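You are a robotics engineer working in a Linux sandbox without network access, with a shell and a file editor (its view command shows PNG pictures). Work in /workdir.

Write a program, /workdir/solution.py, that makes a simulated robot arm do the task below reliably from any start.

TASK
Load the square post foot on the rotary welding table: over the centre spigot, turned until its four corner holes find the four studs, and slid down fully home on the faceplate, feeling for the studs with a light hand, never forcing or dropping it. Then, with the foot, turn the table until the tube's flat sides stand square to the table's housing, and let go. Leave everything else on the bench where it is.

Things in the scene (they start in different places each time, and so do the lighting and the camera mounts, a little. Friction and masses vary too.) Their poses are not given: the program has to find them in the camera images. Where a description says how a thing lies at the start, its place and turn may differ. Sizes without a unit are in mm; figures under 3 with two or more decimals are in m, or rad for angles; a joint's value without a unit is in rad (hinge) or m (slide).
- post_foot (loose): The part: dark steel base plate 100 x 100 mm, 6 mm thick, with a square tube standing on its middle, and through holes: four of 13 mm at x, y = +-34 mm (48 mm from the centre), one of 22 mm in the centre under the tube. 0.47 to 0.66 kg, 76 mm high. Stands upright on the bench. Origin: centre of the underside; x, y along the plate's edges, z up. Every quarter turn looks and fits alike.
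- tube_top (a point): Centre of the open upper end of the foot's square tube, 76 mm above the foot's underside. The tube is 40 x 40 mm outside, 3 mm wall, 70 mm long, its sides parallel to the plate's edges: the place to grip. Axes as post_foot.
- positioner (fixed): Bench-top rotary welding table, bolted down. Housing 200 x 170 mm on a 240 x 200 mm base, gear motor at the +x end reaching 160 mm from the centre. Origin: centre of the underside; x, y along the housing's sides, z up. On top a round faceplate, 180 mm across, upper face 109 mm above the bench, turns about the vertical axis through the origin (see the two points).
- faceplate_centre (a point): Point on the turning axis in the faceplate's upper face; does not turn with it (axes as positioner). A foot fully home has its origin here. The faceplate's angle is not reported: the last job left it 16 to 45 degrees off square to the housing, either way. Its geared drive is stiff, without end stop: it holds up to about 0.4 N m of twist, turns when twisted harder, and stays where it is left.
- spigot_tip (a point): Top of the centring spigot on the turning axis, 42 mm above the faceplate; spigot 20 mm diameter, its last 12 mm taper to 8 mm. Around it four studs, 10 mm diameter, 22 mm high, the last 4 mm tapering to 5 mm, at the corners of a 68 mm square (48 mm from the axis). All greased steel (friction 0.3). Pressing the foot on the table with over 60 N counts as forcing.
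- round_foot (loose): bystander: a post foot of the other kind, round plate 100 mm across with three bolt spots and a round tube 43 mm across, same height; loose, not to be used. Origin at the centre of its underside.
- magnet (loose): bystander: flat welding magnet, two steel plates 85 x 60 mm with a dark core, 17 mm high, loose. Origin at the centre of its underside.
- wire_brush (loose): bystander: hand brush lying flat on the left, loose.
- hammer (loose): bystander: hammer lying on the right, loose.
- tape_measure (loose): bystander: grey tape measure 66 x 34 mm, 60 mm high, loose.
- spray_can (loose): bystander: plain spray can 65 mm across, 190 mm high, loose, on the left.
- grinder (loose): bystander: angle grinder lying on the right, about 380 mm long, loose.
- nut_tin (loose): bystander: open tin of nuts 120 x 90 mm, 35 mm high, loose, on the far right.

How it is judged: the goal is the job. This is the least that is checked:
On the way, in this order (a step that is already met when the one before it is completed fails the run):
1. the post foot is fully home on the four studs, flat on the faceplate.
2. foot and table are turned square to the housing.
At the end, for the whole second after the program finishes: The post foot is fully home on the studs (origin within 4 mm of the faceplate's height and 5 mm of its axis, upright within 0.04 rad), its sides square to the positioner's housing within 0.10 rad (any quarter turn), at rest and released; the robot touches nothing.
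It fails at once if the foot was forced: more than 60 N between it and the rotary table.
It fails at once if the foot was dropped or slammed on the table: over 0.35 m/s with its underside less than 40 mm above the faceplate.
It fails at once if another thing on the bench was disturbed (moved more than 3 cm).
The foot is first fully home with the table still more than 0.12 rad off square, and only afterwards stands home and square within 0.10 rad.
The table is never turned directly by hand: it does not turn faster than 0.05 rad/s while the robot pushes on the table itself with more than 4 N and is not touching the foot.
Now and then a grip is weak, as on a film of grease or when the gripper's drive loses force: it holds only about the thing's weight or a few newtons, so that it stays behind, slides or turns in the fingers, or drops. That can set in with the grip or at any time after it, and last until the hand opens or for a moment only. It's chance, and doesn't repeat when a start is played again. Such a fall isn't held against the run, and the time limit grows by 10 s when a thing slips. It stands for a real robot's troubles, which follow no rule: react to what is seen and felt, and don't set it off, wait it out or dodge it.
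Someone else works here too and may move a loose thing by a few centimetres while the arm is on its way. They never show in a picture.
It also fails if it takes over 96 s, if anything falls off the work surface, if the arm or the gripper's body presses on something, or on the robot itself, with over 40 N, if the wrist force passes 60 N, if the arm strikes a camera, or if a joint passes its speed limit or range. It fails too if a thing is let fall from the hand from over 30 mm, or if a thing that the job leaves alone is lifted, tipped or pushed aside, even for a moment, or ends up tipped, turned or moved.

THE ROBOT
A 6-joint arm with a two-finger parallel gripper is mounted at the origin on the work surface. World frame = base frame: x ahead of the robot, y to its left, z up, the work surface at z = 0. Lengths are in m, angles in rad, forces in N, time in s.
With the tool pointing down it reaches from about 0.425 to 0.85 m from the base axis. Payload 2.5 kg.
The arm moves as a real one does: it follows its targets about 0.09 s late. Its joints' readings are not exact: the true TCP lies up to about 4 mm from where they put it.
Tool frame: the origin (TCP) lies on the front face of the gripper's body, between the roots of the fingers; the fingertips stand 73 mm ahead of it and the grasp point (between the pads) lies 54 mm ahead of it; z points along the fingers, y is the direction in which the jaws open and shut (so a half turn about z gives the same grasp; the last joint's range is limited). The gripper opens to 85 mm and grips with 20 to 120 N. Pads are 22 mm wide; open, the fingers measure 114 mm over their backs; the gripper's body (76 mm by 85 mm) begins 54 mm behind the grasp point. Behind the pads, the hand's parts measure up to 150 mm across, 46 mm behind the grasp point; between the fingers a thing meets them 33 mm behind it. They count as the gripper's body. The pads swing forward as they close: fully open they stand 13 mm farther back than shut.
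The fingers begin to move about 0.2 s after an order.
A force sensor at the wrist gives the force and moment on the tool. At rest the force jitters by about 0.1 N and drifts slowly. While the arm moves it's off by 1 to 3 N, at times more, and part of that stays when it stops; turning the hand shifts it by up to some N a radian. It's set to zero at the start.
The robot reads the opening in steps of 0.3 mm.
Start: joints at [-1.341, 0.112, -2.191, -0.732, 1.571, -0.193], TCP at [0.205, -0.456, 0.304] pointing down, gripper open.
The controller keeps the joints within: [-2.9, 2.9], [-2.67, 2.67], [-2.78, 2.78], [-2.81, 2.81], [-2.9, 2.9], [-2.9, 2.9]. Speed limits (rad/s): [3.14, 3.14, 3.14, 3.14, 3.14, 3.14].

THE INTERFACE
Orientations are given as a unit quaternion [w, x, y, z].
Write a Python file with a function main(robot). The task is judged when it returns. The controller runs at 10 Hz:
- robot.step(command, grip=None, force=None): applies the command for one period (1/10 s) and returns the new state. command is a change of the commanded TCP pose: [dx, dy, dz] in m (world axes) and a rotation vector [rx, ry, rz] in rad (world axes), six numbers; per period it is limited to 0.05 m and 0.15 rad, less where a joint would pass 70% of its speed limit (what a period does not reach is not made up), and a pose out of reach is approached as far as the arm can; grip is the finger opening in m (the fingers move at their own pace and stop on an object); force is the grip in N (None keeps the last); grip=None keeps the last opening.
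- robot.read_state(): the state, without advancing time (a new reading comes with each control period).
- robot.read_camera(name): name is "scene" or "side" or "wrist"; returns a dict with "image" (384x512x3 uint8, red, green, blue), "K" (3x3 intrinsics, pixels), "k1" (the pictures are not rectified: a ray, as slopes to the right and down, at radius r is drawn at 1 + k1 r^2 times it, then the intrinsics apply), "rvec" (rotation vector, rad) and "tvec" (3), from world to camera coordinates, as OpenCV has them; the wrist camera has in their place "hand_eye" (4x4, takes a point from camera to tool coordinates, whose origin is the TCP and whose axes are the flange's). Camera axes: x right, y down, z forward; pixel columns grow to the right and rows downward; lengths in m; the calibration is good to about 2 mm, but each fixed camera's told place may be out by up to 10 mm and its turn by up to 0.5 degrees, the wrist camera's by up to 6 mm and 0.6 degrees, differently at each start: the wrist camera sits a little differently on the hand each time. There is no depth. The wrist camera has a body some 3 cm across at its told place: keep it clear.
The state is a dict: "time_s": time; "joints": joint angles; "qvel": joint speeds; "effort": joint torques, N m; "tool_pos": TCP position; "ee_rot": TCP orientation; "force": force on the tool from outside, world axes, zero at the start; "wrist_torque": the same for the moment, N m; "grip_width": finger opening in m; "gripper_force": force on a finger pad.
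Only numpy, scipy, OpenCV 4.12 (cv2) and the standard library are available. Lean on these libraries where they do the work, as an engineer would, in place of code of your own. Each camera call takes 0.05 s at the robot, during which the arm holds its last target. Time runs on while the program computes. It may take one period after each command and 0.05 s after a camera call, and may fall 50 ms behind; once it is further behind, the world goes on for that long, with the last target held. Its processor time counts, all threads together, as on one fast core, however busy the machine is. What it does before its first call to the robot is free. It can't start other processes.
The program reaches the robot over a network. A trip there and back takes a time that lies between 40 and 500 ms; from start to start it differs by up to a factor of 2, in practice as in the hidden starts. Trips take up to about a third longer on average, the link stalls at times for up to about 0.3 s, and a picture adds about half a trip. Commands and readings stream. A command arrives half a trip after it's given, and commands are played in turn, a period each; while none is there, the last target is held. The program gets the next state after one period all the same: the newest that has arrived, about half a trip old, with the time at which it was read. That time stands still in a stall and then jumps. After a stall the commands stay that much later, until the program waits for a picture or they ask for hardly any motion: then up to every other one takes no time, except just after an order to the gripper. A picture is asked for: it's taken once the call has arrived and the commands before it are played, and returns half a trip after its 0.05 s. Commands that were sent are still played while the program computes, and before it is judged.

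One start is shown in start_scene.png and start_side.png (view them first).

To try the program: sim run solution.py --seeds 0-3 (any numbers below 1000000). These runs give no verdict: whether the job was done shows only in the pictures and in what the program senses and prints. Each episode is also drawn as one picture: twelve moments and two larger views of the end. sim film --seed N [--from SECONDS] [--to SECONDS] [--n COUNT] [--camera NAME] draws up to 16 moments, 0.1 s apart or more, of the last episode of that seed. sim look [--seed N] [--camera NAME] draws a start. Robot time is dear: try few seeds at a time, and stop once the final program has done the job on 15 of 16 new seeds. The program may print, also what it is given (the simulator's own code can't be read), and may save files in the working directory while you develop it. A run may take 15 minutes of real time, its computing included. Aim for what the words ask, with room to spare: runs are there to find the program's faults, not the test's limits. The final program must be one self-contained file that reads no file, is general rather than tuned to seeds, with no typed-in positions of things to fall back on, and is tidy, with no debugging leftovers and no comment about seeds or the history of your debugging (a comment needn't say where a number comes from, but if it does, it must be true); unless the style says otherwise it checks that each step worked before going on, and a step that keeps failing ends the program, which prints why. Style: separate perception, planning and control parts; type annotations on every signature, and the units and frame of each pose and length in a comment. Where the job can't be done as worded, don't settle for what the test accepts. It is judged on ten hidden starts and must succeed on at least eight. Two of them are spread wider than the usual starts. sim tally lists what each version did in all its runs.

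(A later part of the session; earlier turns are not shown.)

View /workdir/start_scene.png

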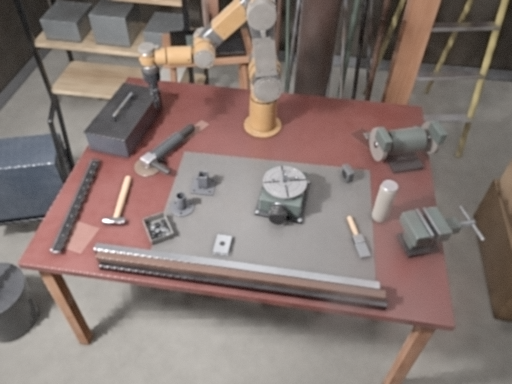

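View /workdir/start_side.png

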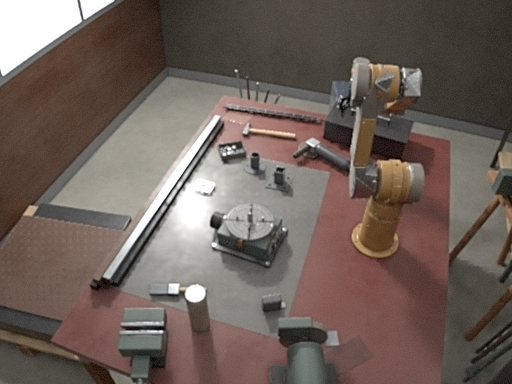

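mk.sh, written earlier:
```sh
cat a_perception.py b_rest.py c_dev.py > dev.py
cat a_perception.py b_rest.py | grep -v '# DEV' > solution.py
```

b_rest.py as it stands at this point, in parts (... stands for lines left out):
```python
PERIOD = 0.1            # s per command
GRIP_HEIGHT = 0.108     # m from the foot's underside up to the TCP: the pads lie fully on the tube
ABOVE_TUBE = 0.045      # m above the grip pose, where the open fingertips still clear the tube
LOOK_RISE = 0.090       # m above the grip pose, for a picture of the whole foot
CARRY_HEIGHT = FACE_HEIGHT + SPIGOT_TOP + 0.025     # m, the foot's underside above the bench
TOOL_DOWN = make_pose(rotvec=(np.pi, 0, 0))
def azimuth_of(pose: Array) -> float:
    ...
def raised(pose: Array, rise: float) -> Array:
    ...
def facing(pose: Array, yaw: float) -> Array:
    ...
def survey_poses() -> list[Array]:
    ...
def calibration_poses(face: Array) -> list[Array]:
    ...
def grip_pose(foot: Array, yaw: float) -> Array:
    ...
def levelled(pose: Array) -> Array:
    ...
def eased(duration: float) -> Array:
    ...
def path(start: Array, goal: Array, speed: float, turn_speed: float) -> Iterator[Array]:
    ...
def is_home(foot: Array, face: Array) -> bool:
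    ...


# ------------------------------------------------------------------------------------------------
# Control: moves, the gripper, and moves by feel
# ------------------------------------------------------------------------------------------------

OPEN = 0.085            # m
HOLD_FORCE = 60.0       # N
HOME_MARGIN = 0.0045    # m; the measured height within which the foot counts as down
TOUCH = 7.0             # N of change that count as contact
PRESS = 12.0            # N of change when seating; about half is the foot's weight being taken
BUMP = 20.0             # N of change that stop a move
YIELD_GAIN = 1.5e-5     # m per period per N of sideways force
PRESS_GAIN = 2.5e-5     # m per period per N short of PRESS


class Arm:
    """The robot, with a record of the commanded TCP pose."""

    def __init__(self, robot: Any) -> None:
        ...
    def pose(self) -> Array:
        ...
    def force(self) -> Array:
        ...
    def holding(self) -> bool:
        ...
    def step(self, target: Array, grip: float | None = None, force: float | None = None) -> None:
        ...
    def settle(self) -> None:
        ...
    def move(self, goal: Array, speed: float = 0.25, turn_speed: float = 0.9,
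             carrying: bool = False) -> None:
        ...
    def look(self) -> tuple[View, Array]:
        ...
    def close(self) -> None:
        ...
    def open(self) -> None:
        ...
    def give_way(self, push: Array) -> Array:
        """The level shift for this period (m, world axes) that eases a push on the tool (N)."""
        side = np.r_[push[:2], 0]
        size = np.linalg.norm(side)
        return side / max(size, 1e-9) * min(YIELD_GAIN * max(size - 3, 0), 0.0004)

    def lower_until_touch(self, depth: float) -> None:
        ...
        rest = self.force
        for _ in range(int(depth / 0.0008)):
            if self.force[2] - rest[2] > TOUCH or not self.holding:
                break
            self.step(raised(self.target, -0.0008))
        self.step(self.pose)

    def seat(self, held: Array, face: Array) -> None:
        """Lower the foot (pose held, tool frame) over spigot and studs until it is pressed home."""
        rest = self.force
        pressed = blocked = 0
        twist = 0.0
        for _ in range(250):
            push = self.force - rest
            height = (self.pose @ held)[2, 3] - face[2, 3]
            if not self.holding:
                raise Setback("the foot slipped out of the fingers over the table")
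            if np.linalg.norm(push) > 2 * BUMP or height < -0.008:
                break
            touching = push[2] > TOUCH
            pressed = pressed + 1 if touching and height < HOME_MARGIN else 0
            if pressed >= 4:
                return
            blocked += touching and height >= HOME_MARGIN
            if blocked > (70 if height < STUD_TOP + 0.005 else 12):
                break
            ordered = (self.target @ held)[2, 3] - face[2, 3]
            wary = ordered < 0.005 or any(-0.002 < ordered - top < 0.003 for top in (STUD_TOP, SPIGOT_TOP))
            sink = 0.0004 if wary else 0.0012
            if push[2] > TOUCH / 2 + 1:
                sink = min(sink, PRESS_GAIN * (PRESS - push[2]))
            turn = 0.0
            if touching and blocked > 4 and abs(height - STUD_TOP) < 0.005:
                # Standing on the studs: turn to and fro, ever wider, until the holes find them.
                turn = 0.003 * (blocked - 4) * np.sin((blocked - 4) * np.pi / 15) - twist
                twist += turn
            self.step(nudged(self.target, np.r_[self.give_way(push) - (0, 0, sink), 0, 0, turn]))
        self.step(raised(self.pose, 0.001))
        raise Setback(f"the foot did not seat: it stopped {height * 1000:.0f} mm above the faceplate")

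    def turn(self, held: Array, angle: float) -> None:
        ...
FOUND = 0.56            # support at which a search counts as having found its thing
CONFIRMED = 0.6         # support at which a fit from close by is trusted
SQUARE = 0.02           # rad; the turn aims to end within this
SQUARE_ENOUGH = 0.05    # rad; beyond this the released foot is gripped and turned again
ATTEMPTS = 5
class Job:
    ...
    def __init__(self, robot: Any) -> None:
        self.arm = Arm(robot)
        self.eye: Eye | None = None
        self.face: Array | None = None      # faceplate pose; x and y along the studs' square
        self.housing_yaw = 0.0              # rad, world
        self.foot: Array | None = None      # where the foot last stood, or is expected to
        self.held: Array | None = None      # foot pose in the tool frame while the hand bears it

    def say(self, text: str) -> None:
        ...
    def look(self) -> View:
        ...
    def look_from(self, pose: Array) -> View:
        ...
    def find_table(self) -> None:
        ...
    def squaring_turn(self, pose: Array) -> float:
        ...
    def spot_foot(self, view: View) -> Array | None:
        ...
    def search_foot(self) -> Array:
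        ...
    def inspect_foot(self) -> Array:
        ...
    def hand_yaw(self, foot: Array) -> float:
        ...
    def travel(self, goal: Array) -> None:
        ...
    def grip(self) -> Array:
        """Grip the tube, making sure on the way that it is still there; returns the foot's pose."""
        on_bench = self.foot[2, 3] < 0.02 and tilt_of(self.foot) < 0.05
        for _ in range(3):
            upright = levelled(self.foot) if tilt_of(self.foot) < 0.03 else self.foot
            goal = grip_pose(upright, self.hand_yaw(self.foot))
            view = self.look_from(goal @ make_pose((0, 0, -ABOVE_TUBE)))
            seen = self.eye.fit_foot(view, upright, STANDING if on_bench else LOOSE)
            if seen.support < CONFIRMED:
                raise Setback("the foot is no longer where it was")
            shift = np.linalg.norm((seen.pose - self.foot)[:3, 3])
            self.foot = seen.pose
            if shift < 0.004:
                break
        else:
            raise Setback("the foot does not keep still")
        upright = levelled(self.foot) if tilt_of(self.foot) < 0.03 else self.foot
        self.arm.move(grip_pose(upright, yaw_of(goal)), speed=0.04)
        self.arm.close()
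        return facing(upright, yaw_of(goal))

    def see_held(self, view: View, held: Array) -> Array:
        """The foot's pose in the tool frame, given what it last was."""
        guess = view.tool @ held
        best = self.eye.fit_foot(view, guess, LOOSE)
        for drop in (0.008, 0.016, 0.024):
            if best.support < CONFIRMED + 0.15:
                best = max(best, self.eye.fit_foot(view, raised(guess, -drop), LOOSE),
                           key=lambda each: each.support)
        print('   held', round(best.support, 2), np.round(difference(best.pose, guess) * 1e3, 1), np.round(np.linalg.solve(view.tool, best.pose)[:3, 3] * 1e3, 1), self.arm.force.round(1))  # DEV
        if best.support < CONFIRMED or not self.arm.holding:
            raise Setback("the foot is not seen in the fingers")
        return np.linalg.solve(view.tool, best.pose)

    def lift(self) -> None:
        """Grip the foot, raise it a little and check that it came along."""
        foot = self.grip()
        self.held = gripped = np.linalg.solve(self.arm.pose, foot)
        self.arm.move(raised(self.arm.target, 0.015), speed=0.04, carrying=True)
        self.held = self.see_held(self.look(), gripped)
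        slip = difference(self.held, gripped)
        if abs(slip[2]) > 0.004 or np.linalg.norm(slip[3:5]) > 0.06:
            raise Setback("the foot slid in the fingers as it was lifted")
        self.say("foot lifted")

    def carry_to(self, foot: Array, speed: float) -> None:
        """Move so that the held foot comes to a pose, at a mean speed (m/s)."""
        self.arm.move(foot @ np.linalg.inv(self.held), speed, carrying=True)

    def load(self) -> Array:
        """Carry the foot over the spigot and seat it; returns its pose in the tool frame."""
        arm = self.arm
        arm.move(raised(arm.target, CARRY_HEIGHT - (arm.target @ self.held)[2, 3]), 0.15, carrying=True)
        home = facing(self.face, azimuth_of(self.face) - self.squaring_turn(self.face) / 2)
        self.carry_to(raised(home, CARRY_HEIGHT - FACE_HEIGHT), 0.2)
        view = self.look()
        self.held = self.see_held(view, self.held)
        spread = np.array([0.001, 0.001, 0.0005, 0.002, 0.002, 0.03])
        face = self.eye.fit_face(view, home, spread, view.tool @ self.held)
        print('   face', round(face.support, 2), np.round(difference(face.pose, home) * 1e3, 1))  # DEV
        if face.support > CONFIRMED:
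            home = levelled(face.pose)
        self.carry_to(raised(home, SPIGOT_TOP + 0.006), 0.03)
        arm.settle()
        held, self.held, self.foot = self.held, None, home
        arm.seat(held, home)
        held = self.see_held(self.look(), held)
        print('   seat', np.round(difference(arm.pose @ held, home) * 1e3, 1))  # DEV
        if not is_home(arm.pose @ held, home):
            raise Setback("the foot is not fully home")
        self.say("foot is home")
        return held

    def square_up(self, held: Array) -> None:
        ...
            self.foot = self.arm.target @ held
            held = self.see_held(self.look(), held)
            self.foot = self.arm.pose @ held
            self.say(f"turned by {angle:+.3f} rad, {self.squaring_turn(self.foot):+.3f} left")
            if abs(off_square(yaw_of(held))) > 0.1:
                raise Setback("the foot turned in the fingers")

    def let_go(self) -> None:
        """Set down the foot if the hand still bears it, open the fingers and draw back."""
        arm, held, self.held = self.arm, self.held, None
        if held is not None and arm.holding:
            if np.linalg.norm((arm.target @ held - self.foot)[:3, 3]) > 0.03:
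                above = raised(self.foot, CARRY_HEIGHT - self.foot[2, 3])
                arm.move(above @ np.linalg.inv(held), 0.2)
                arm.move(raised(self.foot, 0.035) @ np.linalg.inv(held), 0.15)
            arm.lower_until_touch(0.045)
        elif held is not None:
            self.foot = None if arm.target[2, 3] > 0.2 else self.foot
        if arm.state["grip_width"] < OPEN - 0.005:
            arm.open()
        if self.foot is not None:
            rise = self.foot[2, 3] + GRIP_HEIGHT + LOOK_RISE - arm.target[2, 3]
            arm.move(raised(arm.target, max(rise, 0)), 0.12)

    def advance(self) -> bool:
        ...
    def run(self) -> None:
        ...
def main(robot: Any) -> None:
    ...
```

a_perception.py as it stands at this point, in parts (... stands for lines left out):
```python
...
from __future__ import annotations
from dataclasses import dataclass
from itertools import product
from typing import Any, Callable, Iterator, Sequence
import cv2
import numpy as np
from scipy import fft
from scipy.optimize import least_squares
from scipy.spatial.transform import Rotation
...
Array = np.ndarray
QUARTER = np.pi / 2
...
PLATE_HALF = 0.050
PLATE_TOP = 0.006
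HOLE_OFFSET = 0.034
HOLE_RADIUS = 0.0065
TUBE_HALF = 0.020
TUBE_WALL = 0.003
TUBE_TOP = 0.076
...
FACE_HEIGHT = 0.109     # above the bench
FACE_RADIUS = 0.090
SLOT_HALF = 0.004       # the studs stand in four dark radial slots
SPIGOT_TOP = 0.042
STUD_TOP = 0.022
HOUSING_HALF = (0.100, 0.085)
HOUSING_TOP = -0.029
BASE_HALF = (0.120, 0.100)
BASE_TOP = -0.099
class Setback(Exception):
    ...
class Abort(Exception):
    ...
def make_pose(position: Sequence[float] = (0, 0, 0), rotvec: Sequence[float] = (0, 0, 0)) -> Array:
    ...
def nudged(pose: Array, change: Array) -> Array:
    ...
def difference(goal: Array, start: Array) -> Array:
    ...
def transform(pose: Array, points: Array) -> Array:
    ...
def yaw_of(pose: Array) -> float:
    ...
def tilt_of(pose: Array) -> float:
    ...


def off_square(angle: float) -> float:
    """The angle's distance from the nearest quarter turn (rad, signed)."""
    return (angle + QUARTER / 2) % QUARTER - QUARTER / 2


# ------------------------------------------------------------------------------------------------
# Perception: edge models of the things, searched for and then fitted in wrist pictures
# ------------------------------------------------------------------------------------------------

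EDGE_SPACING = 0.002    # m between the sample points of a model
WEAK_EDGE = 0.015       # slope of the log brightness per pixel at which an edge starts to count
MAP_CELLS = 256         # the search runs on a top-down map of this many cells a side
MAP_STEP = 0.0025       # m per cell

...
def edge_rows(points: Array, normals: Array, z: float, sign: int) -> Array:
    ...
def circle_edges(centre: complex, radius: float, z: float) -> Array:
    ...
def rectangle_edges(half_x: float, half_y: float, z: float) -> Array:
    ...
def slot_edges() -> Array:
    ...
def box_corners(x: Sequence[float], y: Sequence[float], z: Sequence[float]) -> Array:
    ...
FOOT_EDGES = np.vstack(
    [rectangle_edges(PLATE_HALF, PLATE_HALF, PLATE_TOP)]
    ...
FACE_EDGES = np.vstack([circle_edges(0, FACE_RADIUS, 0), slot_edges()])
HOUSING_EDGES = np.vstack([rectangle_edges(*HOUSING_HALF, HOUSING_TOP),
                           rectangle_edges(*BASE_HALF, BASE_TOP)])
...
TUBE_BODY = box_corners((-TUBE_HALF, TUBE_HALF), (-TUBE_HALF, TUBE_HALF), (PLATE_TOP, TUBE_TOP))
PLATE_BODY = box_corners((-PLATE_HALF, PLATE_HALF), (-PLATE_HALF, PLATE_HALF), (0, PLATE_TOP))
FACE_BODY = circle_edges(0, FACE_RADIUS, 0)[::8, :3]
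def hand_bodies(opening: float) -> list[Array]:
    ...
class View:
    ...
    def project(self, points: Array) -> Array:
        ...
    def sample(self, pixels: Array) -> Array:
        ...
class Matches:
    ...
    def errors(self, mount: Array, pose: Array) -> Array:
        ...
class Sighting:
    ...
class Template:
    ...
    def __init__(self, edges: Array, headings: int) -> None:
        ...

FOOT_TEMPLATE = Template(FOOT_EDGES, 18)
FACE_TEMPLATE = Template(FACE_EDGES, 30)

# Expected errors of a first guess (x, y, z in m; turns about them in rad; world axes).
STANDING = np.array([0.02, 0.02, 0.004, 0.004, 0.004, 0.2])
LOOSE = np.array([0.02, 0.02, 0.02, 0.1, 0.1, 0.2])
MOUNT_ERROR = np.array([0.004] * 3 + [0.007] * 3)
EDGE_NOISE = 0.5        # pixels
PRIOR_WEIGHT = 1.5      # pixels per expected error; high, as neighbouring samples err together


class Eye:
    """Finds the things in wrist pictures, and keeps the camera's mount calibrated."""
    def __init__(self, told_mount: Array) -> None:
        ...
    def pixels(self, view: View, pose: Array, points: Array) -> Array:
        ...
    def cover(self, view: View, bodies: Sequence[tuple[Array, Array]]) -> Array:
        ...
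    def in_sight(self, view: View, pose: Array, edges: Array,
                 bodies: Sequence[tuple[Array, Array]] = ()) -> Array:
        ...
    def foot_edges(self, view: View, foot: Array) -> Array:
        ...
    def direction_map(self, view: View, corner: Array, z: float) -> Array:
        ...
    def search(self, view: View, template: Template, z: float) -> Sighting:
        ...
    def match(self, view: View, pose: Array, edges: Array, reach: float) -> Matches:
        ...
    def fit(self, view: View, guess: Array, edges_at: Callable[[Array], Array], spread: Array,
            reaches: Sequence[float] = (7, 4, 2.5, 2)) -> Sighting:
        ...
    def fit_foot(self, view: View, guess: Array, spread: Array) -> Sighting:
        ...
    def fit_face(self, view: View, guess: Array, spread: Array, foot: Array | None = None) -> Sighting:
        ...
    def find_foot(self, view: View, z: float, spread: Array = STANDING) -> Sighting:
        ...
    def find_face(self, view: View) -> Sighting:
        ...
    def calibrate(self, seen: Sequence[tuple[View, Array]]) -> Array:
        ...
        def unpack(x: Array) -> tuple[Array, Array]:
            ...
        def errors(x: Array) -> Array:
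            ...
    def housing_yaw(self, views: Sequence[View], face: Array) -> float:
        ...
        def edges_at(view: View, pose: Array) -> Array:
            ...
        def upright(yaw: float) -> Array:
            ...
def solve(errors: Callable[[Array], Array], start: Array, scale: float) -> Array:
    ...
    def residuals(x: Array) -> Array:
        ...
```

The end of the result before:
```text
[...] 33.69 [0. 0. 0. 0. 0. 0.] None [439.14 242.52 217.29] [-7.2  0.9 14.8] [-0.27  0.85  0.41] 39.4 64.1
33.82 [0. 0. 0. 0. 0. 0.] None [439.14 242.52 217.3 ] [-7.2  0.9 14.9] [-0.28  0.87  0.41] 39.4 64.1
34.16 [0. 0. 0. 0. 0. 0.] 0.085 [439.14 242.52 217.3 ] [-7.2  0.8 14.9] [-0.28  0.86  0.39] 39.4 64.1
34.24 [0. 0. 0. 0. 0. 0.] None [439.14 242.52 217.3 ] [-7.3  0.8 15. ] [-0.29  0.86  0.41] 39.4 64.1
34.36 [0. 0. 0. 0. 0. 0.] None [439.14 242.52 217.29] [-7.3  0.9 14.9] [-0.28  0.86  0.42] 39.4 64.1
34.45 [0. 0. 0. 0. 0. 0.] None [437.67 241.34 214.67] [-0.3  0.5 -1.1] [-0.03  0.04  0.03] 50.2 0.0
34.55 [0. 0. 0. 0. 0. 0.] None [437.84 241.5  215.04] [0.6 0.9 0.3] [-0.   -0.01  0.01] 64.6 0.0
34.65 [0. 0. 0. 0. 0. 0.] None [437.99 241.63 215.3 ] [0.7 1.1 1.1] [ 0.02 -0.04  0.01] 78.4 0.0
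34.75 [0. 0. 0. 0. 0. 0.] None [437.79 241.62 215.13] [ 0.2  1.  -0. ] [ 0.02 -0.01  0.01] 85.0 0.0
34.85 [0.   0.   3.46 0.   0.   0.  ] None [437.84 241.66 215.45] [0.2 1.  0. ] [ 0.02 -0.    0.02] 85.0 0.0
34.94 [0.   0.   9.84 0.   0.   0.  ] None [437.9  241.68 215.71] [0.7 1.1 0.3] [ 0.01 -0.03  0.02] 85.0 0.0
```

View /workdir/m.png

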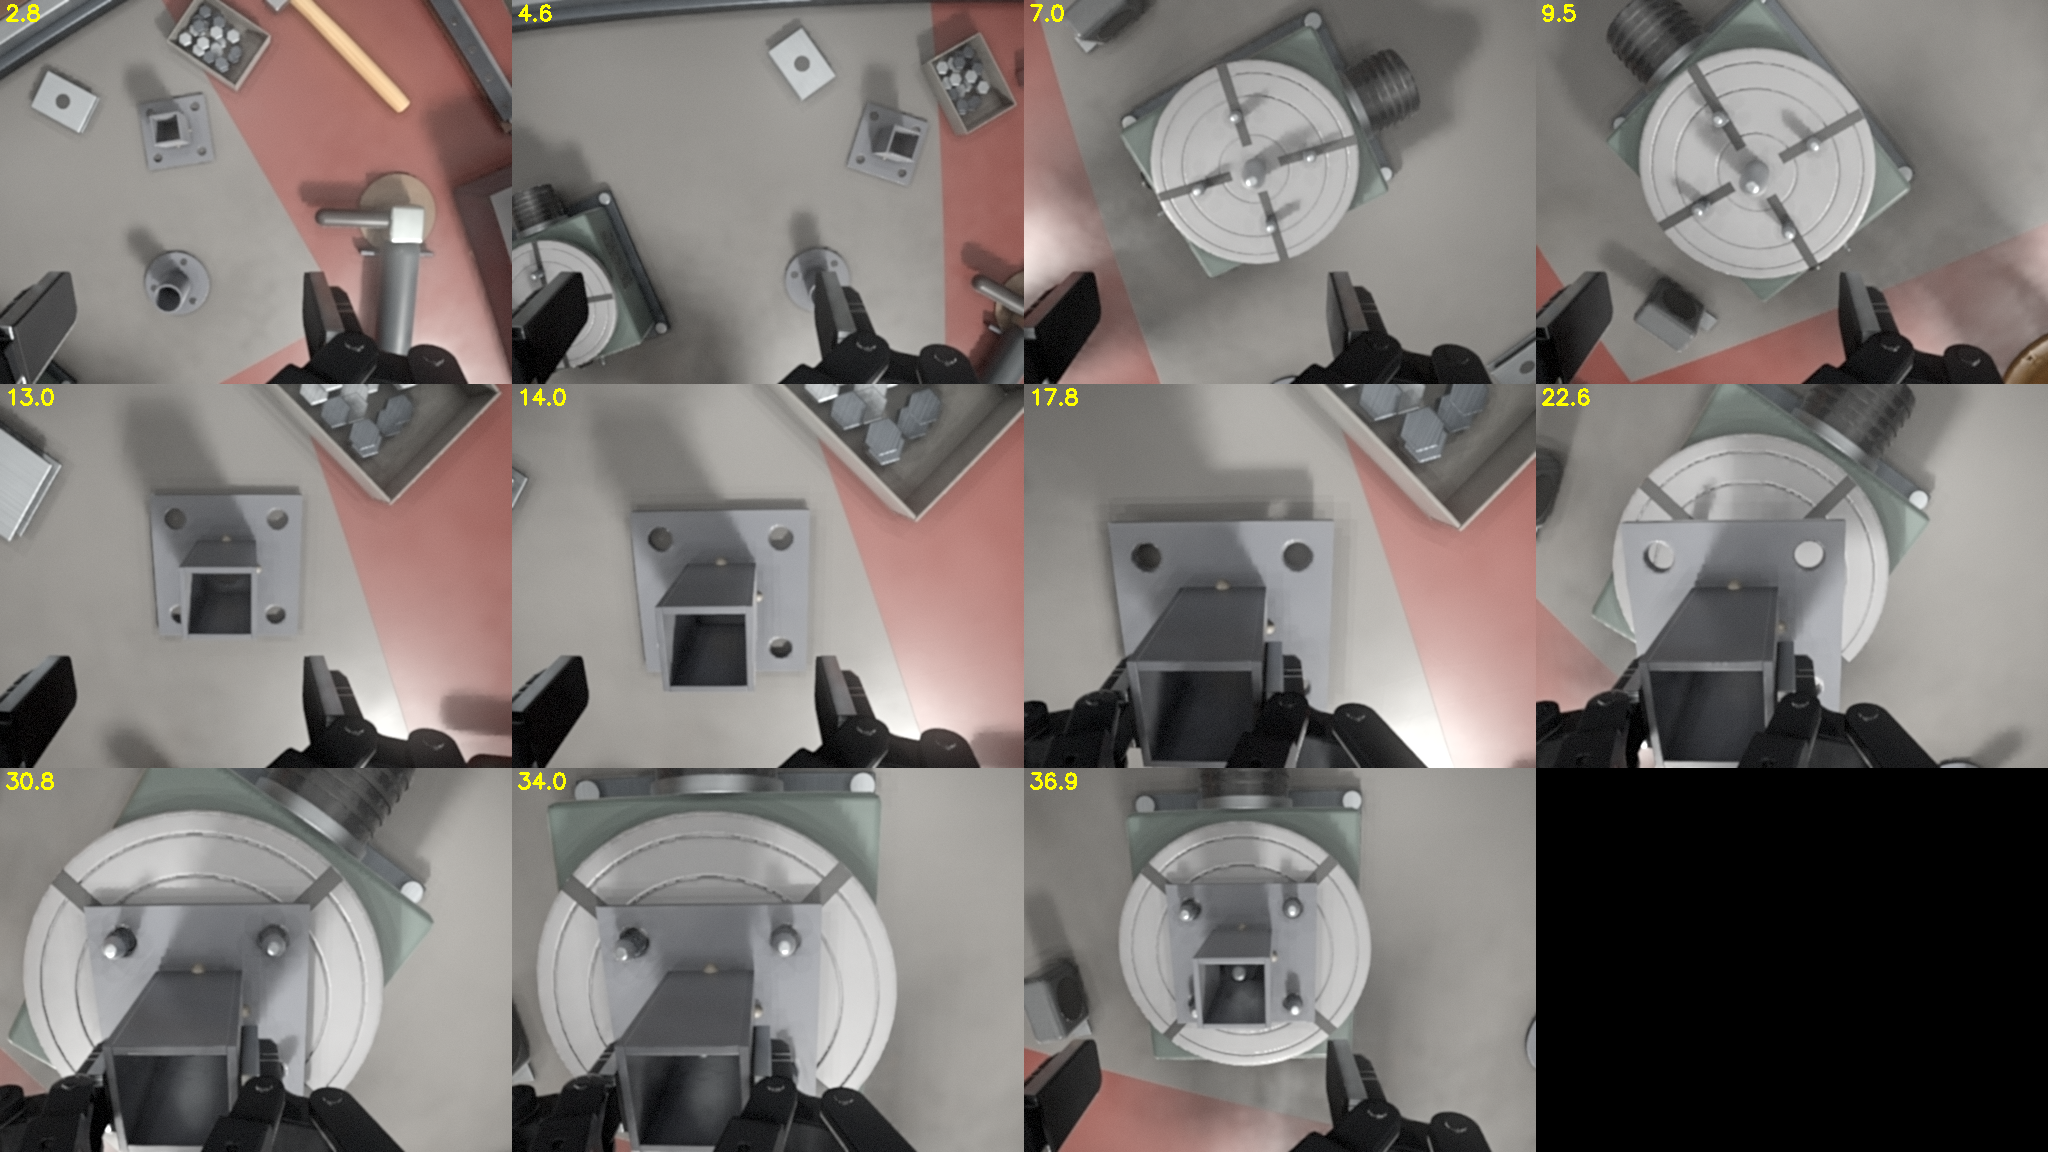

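```bash
cd /workdir; python3 - <<'E'
s=open('b_rest.py').read()
def between(a,b,new):
    global s
    i=s.index(a);j=s.index(b,i);s=s[:i]+new+s[j:]
s=s.replace("YIELD_GAIN = 1.5e-5 ","YIELD_GAIN = 3.5e-5 ").replace("PRESS_GAIN = 2.5e-5     # m per period per N short of PRESS","PRESS_GAIN = 2.0e-5     # m per period per N of vertical force")
s=s.replace("max(size - 3, 0)","max(size - 2, 0)")
s=s.replace("TOUCH = 7.0 ","TOUCH = 8.0 ").replace("PRESS = 12.0 ","PRESS = 11.0 ")
between("    def seat(self","# ------------------------------------------------------------------------------------------------\n# The job",'''    def seat(self, held: Array, face: Array, rest: Array, feel: bool) -> None:
        """Lower the foot (pose held, tool frame) to the faceplate until it is pressed on something.

        rest is the force (N, world axes) with the foot hanging free. With feel, a foot that stands
        on the studs is turned to and fro, ever wider, until its holes find them.
        """
        pressed, twist = 0, 0.0
        for _ in range(200):
            push = self.force - rest
            height, ordered = ((pose @ held)[2, 3] - face[2, 3] for pose in (self.pose, self.target))
            if not self.holding:
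                raise Setback("the foot slipped out of the fingers over the table")
            if np.linalg.norm(push) > 1.5 * BUMP or height < -0.005:
                self.step(self.pose)
                return
            feeling = feel and height > STUD_TOP - 0.005
            pressed = pressed + 1 if push[2] > TOUCH or (feeling and pressed) else 0
            if pressed >= (80 if feeling else 4):
                return
            wary = ordered < 0.005 or any(-0.005 < ordered - top < 0.003 for top in (STUD_TOP, SPIGOT_TOP))
            sink = 0.0005 if wary else 0.0012
            if push[2] > TOUCH / 2:
                sink = min(sink, PRESS_GAIN * (PRESS - push[2]))
            turn = 0.0
            if feeling and push[2] > TOUCH / 2:
                swing = 0.003 * pressed * np.sin(pressed * np.pi / 20)
                turn = np.clip(swing - twist, -0.015, 0.015)
                twist += turn
            elif feel and not feeling:
                feel, pressed = False, 0
            self.step(nudged(self.target, np.r_[self.give_way(push) - (0, 0, sink), 0, 0, turn]))

    def turn(self, held: Array, angle: float, rest: Array) -> None:
        """Turn the seated foot (pose held, tool frame) about its axis by angle (rad).

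        The hand gives way to hold the force near rest (N, world axes).
        """
        for share in np.diff(np.r_[0, eased(max(abs(angle) / 0.25, 0.6))]):
            push = self.force - rest
            if np.linalg.norm(push) > 1.5 * BUMP:
                raise Setback("the table resists turning")
            shift = self.give_way(push) + (0, 0, PRESS_GAIN * push[2] * (push[2] > 0))
            foot = nudged(self.target @ held, np.r_[shift, 0, 0, share * angle])
            self.step(foot @ np.linalg.inv(held))


''')
between("    def see_held(self","    def lift(self",'''    def see_held(self, view: View, held: Array) -> Array:
        """The foot's pose in the tool frame, given what it last was."""
        guess = view.tool @ held
        best = self.eye.fit_foot(view, guess, LOOSE)
        for drop in (0.007, -0.007, 0.014, 0.021, 0.028, 0.035):
            if best.support < CONFIRMED + 0.15:
                best = max(best, self.eye.fit_foot(view, raised(guess, -drop), LOOSE),
                           key=lambda each: each.support)
        print('   held', round(best.support, 2), np.round(difference(best.pose, guess) * 1e3, 1), self.arm.force.round(1))  # DEV
        if best.support < CONFIRMED or not self.arm.holding:
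            raise Setback("the foot is not seen in the fingers")
        change = difference(best.pose, guess)
        if np.linalg.norm(change[3:5]) < 0.03:
            # So small a tilt is more likely the picture's noise than a slip.
            best = self.eye.fit_foot(view, nudged(guess, change * (1, 1, 1, 0, 0, 1)), UNTILTED)
        return np.linalg.solve(view.tool, best.pose)

''')
between("    def load(self","    def let_go(self",'''    def line_up(self) -> Array:
        """Bring the held foot just above the spigot, holes over studs; returns its home pose."""
        home = facing(self.face, azimuth_of(self.face) - self.squaring_turn(self.face) / 2)
        rise = CARRY_HEIGHT - (self.arm.target @ self.held)[2, 3]
        self.arm.move(raised(self.arm.target, rise), min(0.15, 0.02 + abs(rise)), carrying=True)
        self.carry_to(raised(home, CARRY_HEIGHT - FACE_HEIGHT), 0.2)
        view = self.look()
        self.held = self.see_held(view, self.held)
        face = self.eye.fit_face(view, home, ON_AXIS, view.tool @ self.held)
        print('   face', round(face.support, 2), np.round(difference(face.pose, home) * 1e3, 1))  # DEV
        if face.support > CONFIRMED:
            home = levelled(face.pose)
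        self.carry_to(raised(home, SPIGOT_TOP + 0.006), 0.03)
        self.arm.settle()
        return home

    def load(self) -> Array:
        """Seat the held foot on the table; returns its pose in the tool frame."""
        for _ in range(3):
            home = self.line_up()
            rest = self.arm.force
            for feel in (False, True, False):
                self.arm.seat(self.held, home, rest, feel)
                self.held = self.see_held(self.look(), self.held)
                foot = self.arm.pose @ self.held
                print('   seat', np.round(difference(foot, home) * 1e3, 1))  # DEV
                if is_home(foot, home):
                    self.say("foot is home")
                    held, self.held, self.foot = self.held, None, foot
                    return held
                height = foot[2, 3] - home[2, 3]
                self.say(f"foot stopped {height * 1000:.0f} mm above the faceplate")
                if height > STUD_TOP + 0.005:
                    break
        raise Abort("the foot will not go on the studs")

    def square_up(self, held: Array) -> None:
        """Turn foot (pose held, tool frame) and table until they are square to the housing."""
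        for _ in range(3):
            angle = self.squaring_turn(self.arm.pose @ held)
            if abs(angle) < SQUARE:
                return
            self.arm.turn(held, angle, self.unloaded + (0, 0, 2))
            self.foot = self.arm.target @ held
            held = self.see_held(self.look(), held)
            self.foot = self.arm.pose @ held
            self.say(f"turned by {angle:+.3f} rad, {self.squaring_turn(self.foot):+.3f} left")
            if abs(off_square(yaw_of(held))) > 0.1:
                raise Setback("the foot turned in the fingers")

''')
s=s.replace("""        self.arm.close()
""","""        self.arm.settle()
        self.unloaded = self.arm.force
        self.arm.close()
""")
s=s.replace("""            rest = self.arm.force
            for feel""","""            rest = self.arm.force
            self.unloaded = rest + (0, 0, FOOT_WEIGHT)
            for feel""")
s=s.replace("""while the hand bears it
""","""while the hand bears it
        self.unloaded = np.zeros(3)         # N, world axes: the force read with no load on the hand
""")
s=s.replace("HOLD_FORCE = 60.0       # N\n","HOLD_FORCE = 60.0       # N\nFOOT_WEIGHT = 5.5       # N, about\n")
open('b_rest.py','w').write(s)
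s=open('a_perception.py').read()
s=s.replace("MOUNT_ERROR =","UNTILTED = np.array([0.003, 0.003, 0.003, 0.001, 0.001, 0.05])\nON_AXIS = np.array([0.001, 0.001, 0.0005, 0.002, 0.002, 0.05])\nMOUNT_ERROR =",1)
open('a_perception.py','w').write(s)
E
sh mk.sh; sim run dev.py --seeds 2-9 | grep -v '^       \(foot\|face 0... 0\|face 0.. 0\)'
```

```text
seed 2: ran (38.33 s, 0.62 s of it while the program computed)
  peaks (forces smoothed over 0.04 s; joint_speed as a share of its limit): {'wrist_N': 17.52, 'joint_speed': 0.45}; upsets: ['post_foot was moved 19 mm at 11.9 s']
  printed:
       calib [ 4.5 -1.7 -3.6  0.7  2.   0.6] [-0.  -3.6 -1.5] 0.23
       housing 2.827 0.69 [2.844 2.846 2.841] [0.68, 0.71, 0.66]
      9.6 s  table at [0.502 0.169], +0.67 rad from square
       inspect [ 652.3 -204.4    0.8] [ 150.5 -373.  -108.2] 0.004
       held 0.82 [ 1.2 -0.8  0.6 -9.5  0.  -0.7] [ 0.1 -0.  -6.7]
     17.0 s  foot lifted
       held 0.85 [ -0.2   0.3  -1.6  10.5 -13.9  -1.1] [-0.1  0.4 -6.3]
       face 0.98 [-0.3  0.1 -0.   0.2 -0.2  1.7]
       held 0.88 [-1.3 -0.3 -1.2  5.9  3.1  2.5] [-5.3 -2.1 14.6]
       seat [ 0.9  0.7  0.4  0.5 -6.   4. ]
     30.1 s  foot is home
       held 0.89 [ 0.8  0.4  1.5 -1.4 -4.  -1.2] [-1.1 -1.5  7.6]
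     34.1 s  turned by +0.664 rad, +0.005 left
       inspect [501.8 168.9 110.6] [-0.   0.3  1.6] 0.002
     37.0 s  done: foot home, +0.011 rad from square
    data/run_71671031.pkl
seed 3: ran (36.77 s, 0.71 s of it while the program computed)
  peaks (forces smoothed over 0.04 s; joint_speed as a share of its limit): {'wrist_N': 12.03, 'joint_speed': 0.45}; upsets: ['post_foot was moved 25 mm at 11.6 s']
  printed:
       calib [-1.4 -2.2 -1.4 -9.1  7.3  3. ] [-0.  -4.5 -1.6] 0.24
       housing 0.087 0.73 [0.08  0.079 0.081] [0.75, 0.63, 0.59]
     10.0 s  table at [0.458 0.215], -0.36 rad from square
       inspect [ 537.  -201.8    0.8] [  79.1 -417.3 -108.1] 0.005
       held 0.8 [ 0.7  0.2  0.  -4.8 -5.4 -2.4] [-0.3  0.2 -6.2]
     18.1 s  foot lifted
       held 0.82 [  0.1   0.6  -1.2  11.5 -15.6   0.6] [-0.2 -0.  -6. ]
       face 0.98 [-0.2 -0.1  0.2  0.1 -0.   3.1]
       held 0.87 [-0.7  0.  -1.   8.2 -3.7 -5.6] [-3.4 -1.   9.1]
       seat [ 0.4  0.7  1.   0.9 -4.2 -4.7]
     30.9 s  foot is home
       held 0.88 [ 0.2 -0.1 -0.   3.8 -1.5  1.8] [ 5.3  3.2 -1.1]
     33.1 s  turned by -0.356 rad, -0.004 left
       inspect [457.8 216.  109.7] [-0.2  0.6  0.7] 0.005
     35.4 s  done: foot home, -0.012 rad from square
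    data/run_69159721.pkl
seed 4: ran (35.83 s, 0.59 s of it while the program computed)
  peaks (forces smoothed over 0.04 s; joint_speed as a share of its limit): {'wrist_N': 11.09, 'joint_speed': 0.6}
  printed:
       calib [-1.5 -1.4 -8.6 -6.2  6.3  8.7] [-0.1 -4.9 -1.5] 0.24
       housing 2.845 0.75 [2.846 2.85  2.849] [0.75, 0.7, 0.8]
      9.8 s  table at [0.587 0.12 ], +0.67 rad from square
       inspect [ 547.3 -139.     1.6] [ -39.6 -259.4 -107.3] 0.002
       held 0.87 [ 0.4  0.3 -0.4 -2.6 -9.7 -2.7] [ 0.9 -0.  -5.7]
     16.8 s  foot lifted
       held 0.85 [  0.3   0.6  -0.9  11.4 -15.    2.6] [ 0.9  0.2 -5.4]
       face 0.96 [-0.4  0.1 -0.   0.1  0.   2. ]
       held 0.9 [-1.2 -0.1 -1.4 10.1  0.5 -3.5] [-3.  -0.4  8.9]
       seat [ 0.1  0.3  0.8  1.1 -4.6 -1.8]
     28.8 s  foot is home
       held 0.85 [ 0.6  0.3  0.6  2.4 -2.9 -2. ] [ 6.1 -0.2 -0.7]
     32.1 s  turned by +0.673 rad, +0.005 left
       inspect [586.6 121.2 110.8] [-0.3  0.7  1.9] 0.004
     34.5 s  done: foot home, +0.008 rad from square
    data/run_72428265.pkl
seed 5: ran (36.74 s, 0.59 s of it while the program computed)
  peaks (forces smoothed over 0.04 s; joint_speed as a share of its limit): {'wrist_N': 14.87, 'joint_speed': 0.61}
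  printed:
       calib [-4.2 -2.6 -6.2 -2.6  2.   0.3] [-0.1 -4.7  0.7] 0.23
       housing 3.002 0.81 [2.997 2.992 2.994] [0.61, 0.74, 0.77]
      9.6 s  table at [0.535 0.136], -0.33 rad from square
       inspect [ 373.5 -199.3    1.9] [-161.  -335.8 -107. ] 0.003
       held 0.83 [ 0.7 -0.2 -0.4 -6.4 -8.7 -0.7] [-0.2 -0.2 -6.5]
     17.4 s  foot lifted
       held 0.87 [  0.3   0.2  -0.9   0.7 -14.6   1.8] [-0.  -0.9 -6. ]
       face 0.96 [-0.  -0.1  0.  -0.3 -0.3  1.9]
       held 0.83 [-0.8 -0.1 -1.1 -0.4 -3.9 -0.9] [-4.3 -0.8 11.7]
       seat [ 0.6  0.4  0.8  0.2 -5.1 -1.2]
     30.4 s  foot is home
       held 0.9 [  0.5   0.4  -0.5   5.1 -12.6   0.1] [6.5 0.2 0.4]
     33.0 s  turned by -0.335 rad, -0.004 left
       inspect [534.9 137.  109.5] [0.4 0.6 0.6] 0.008
     35.4 s  done: foot home, -0.005 rad from square
    data/run_65264926.pkl
seed 6: ran (41.13 s, 0.77 s of it while the program computed)
  peaks (forces smoothed over 0.04 s; joint_speed as a share of its limit): {'wrist_N': 12.01, 'joint_speed': 0.45}
  printed:
       calib [-1.3 -2.1  0.5 -1.8  8.7  0.5] [-0.1 -2.2 -3.4] 0.24
       housing 3.054 0.93 [3.06  3.055 3.061] [0.79, 0.68, 0.8]
     10.7 s  table at [0.498 0.264], +0.29 rad from square
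       inspect [ 555.2 -295.1    2.8] [  57.6 -559.2 -106.1] 0.061
       held 0.82 [ 0.4  1.  -0.4 12.5 -0.4  1.7] [-1.1 -0.  -5.7]
     18.6 s  foot lifted
       held 0.77 [-0.7  0.4 -0.9 -1.7  5.4 -9.8] [-0.6  0.1 -5.4]
       face 0.88 [-0.1 -0.2  0.1 -0.3 -1.1  4.3]
       held 0.77 [  0.1  -0.6   0.7 -16.8   6.1  10.2] [-4.7  1.2  7.6]
       seat [ 0.8  0.7  4.7  3.6 -3.7  8.4]
     32.0 s  foot stopped 5 mm above the faceplate
       held 0.74 [  0.2  -0.3  -0.3  12.  -11.1   0.1] [-3.   2.   6.3]
       seat [ 0.8  0.5  4.7  3.9 -3.6  9.8]
     33.5 s  foot stopped 5 mm above the faceplate
       held 0.75 [ -0.3   0.1  -0.3  14.3  -5.  -13.7] [-3.   2.   6.4]
       seat [ 0.6  0.7  4.4  4.1 -3.7 -1.5]
     35.1 s  foot is home
       held 0.77 [  1.2  -0.4   0.6   6.6 -13.4   3.5] [ 6.2  2.2 -3.9]
     37.0 s  turned by +0.286 rad, +0.005 left
       inspect [498.5 263.6 110.8] [ 0.9 -0.4  1.9] 0.006
     39.8 s  done: foot home, +0.004 rad from square
    data/run_72352311.pkl
seed 7: ran (38.62 s, 0.61 s of it while the program computed)
  peaks (forces smoothed over 0.04 s; joint_speed as a share of its limit): {'wrist_N': 8.45, 'joint_speed': 0.46}
  printed:
       calib [-1.   1.6 -2.3 -0.5  9.5  9.2] [-0.1 -3.6 -1.7] 0.22
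       housing 2.95 0.8 [2.948 2.952 2.951] [0.78, 0.78, 0.78]
     10.8 s  table at [0.504 0.321], -0.59 rad from square
       inspect [ 464.1 -213.     2. ] [ -40.2 -534.3 -107. ] 0.039
       held 0.8 [ 0.8  0.5 -0.7  1.2 -7.3 -2.1] [-0.3  0.1 -5.8]
     19.0 s  foot lifted
       held 0.8 [  0.1   0.7  -3.4  21.9 -22.2  -1.6] [-0.7  0.1 -5.6]
       face 0.98 [-0.1 -0.1  0.1  0.2 -0.1  2.5]
       held 0.78 [-0.3 -0.2 -0.3 -2.   0.8  0.6] [-3.3 -1.8  6.2]
       seat [ 0.4  0.7  0.1  2.  -2.5  0.3]
     31.7 s  foot is home
       held 0.78 [ 0.8 -0.4  0.2 -7.2 -7.6  4.5] [ 5.2  3.1 -0.7]
     34.7 s  turned by -0.588 rad, -0.004 left
       inspect [504.9 321.2 109.9] [ 0.6 -0.1  1. ] 0.006
     37.2 s  done: foot home, -0.012 rad from square
    data/run_68257501.pkl
seed 8: ran (38.68 s, 0.68 s of it while the program computed)
  peaks (forces smoothed over 0.04 s; joint_speed as a share of its limit): {'wrist_N': 16.51, 'joint_speed': 0.59}; upsets: ['post_foot was moved 16 mm at 14.1 s']
  printed:
       calib [ 1.2  1.1 -2.4  1.3  4.   0.7] [-0.  -3.6 -2. ] 0.26
       housing 0.192 0.8 [0.194 0.198 0.198] [0.75, 0.72, 0.81]
     11.4 s  table at [0.465 0.347], +0.41 rad from square
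       inspect [ 426.3 -123.7    2.1] [ -38.5 -470.7 -106.8] 0.001
       held 0.78 [ 1.4 -0.1  0.4 -4.4 -2.5 -5. ] [ 0.5  0.1 -4.9]
     19.5 s  foot lifted
       held 0.83 [-0.2 -0.1 -1.1 -4.7 -7.3  5.8] [ 0.8 -0.  -5.1]
       face 0.97 [-0.1 -0.1  0.   0.2 -0.2  4.8]
       held 0.84 [ 0.2 -0.4  0.1 -5.3 -3.2  2.3] [-4.3 -3.1 14.5]
       seat [ 1.5  0.7  2.   1.3 -4.6 -1.4]
     32.7 s  foot is home
       held 0.81 [-0.8 -0.1 -0.6 -2.6  3.6  2.7] [7.7 2.7 1.9]
     35.0 s  turned by +0.403 rad, -0.002 left
       inspect [464.5 347.3 110.1] [-0.3  0.2  1.1] 0.008
     37.3 s  done: foot home, +0.000 rad from square
    data/run_67345574.pkl
seed 9: ran (47.07 s, 0.73 s of it while the program computed)
  peaks (forces smoothed over 0.04 s; joint_speed as a share of its limit): {'wrist_N': 20.54, 'joint_speed': 0.56}; upsets: ['post_foot was moved 22 mm at 11.3 s']
  printed:
       calib [ 0.2 -3.3 -1.6 -1.5 -2.   3.5] [-0.  -2.3 -0.8] 0.23
       housing 0.192 0.75 [0.188 0.195 0.194] [0.67, 0.71, 0.75]
      9.3 s  table at [0.519 0.134], +0.56 rad from square
       inspect [ 472.  -182.7    1.4] [ -47.4 -316.6 -107.5] 0.003
       held 0.84 [  0.6   1.  -11.5  12.  -28.3  -3.4] [-0.3  0.8 -0.1]
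     16.8 s  setback: the foot slid in the fingers as it was lifted
       inspect [ 471.9 -182.3    1.9] [ -47.6 -316.2 -107. ] 0.005
       held 0.87 [ 0.2  0.5 -0.5  5.7 -3.9 -8.9] [-0.6  0.4 -6.7]
     28.1 s  foot lifted
       held 0.85 [  0.8  -0.3   0.   -4.3 -11.    2.7] [-0.5  0.4 -6.5]
       face 0.99 [ 0.   0.1  0.5  0.1 -0.3  3.4]
       held 0.78 [-0.1 -0.2 -0.  -4.9 -1.  -6.9] [-4.5  0.4 10. ]
       seat [  1.6   0.    1.3  -0.6  -6.3 -10.1]
     40.5 s  foot is home
       held 0.87 [-0.6 -0.1 -0.8  0.5 -1.1  0.1] [ 0.8 -1.7  6.1]
     43.4 s  turned by +0.570 rad, -0.001 left
       inspect [519.6 134.1 110.1] [0.2 0.2 1.2] 0.003
     45.6 s  done: foot home, +0.002 rad from square
    data/run_69446503.pkl
seed 2 drawn, picture: /workdir/pics/film_17_2.png
seed 3 drawn, picture: /workdir/pics/film_17_3.png
seed 4 drawn, picture: /workdir/pics/film_17_4.png
seed 5 drawn, picture: /workdir/pics/film_17_5.png
seed 6 drawn, picture: /workdir/pics/film_17_6.png
seed 7 drawn, picture: /workdir/pics/film_17_7.png
seed 8 drawn, picture: /workdir/pics/film_17_8.png
seed 9 drawn, picture: /workdir/pics/film_17_9.png
8 run
```

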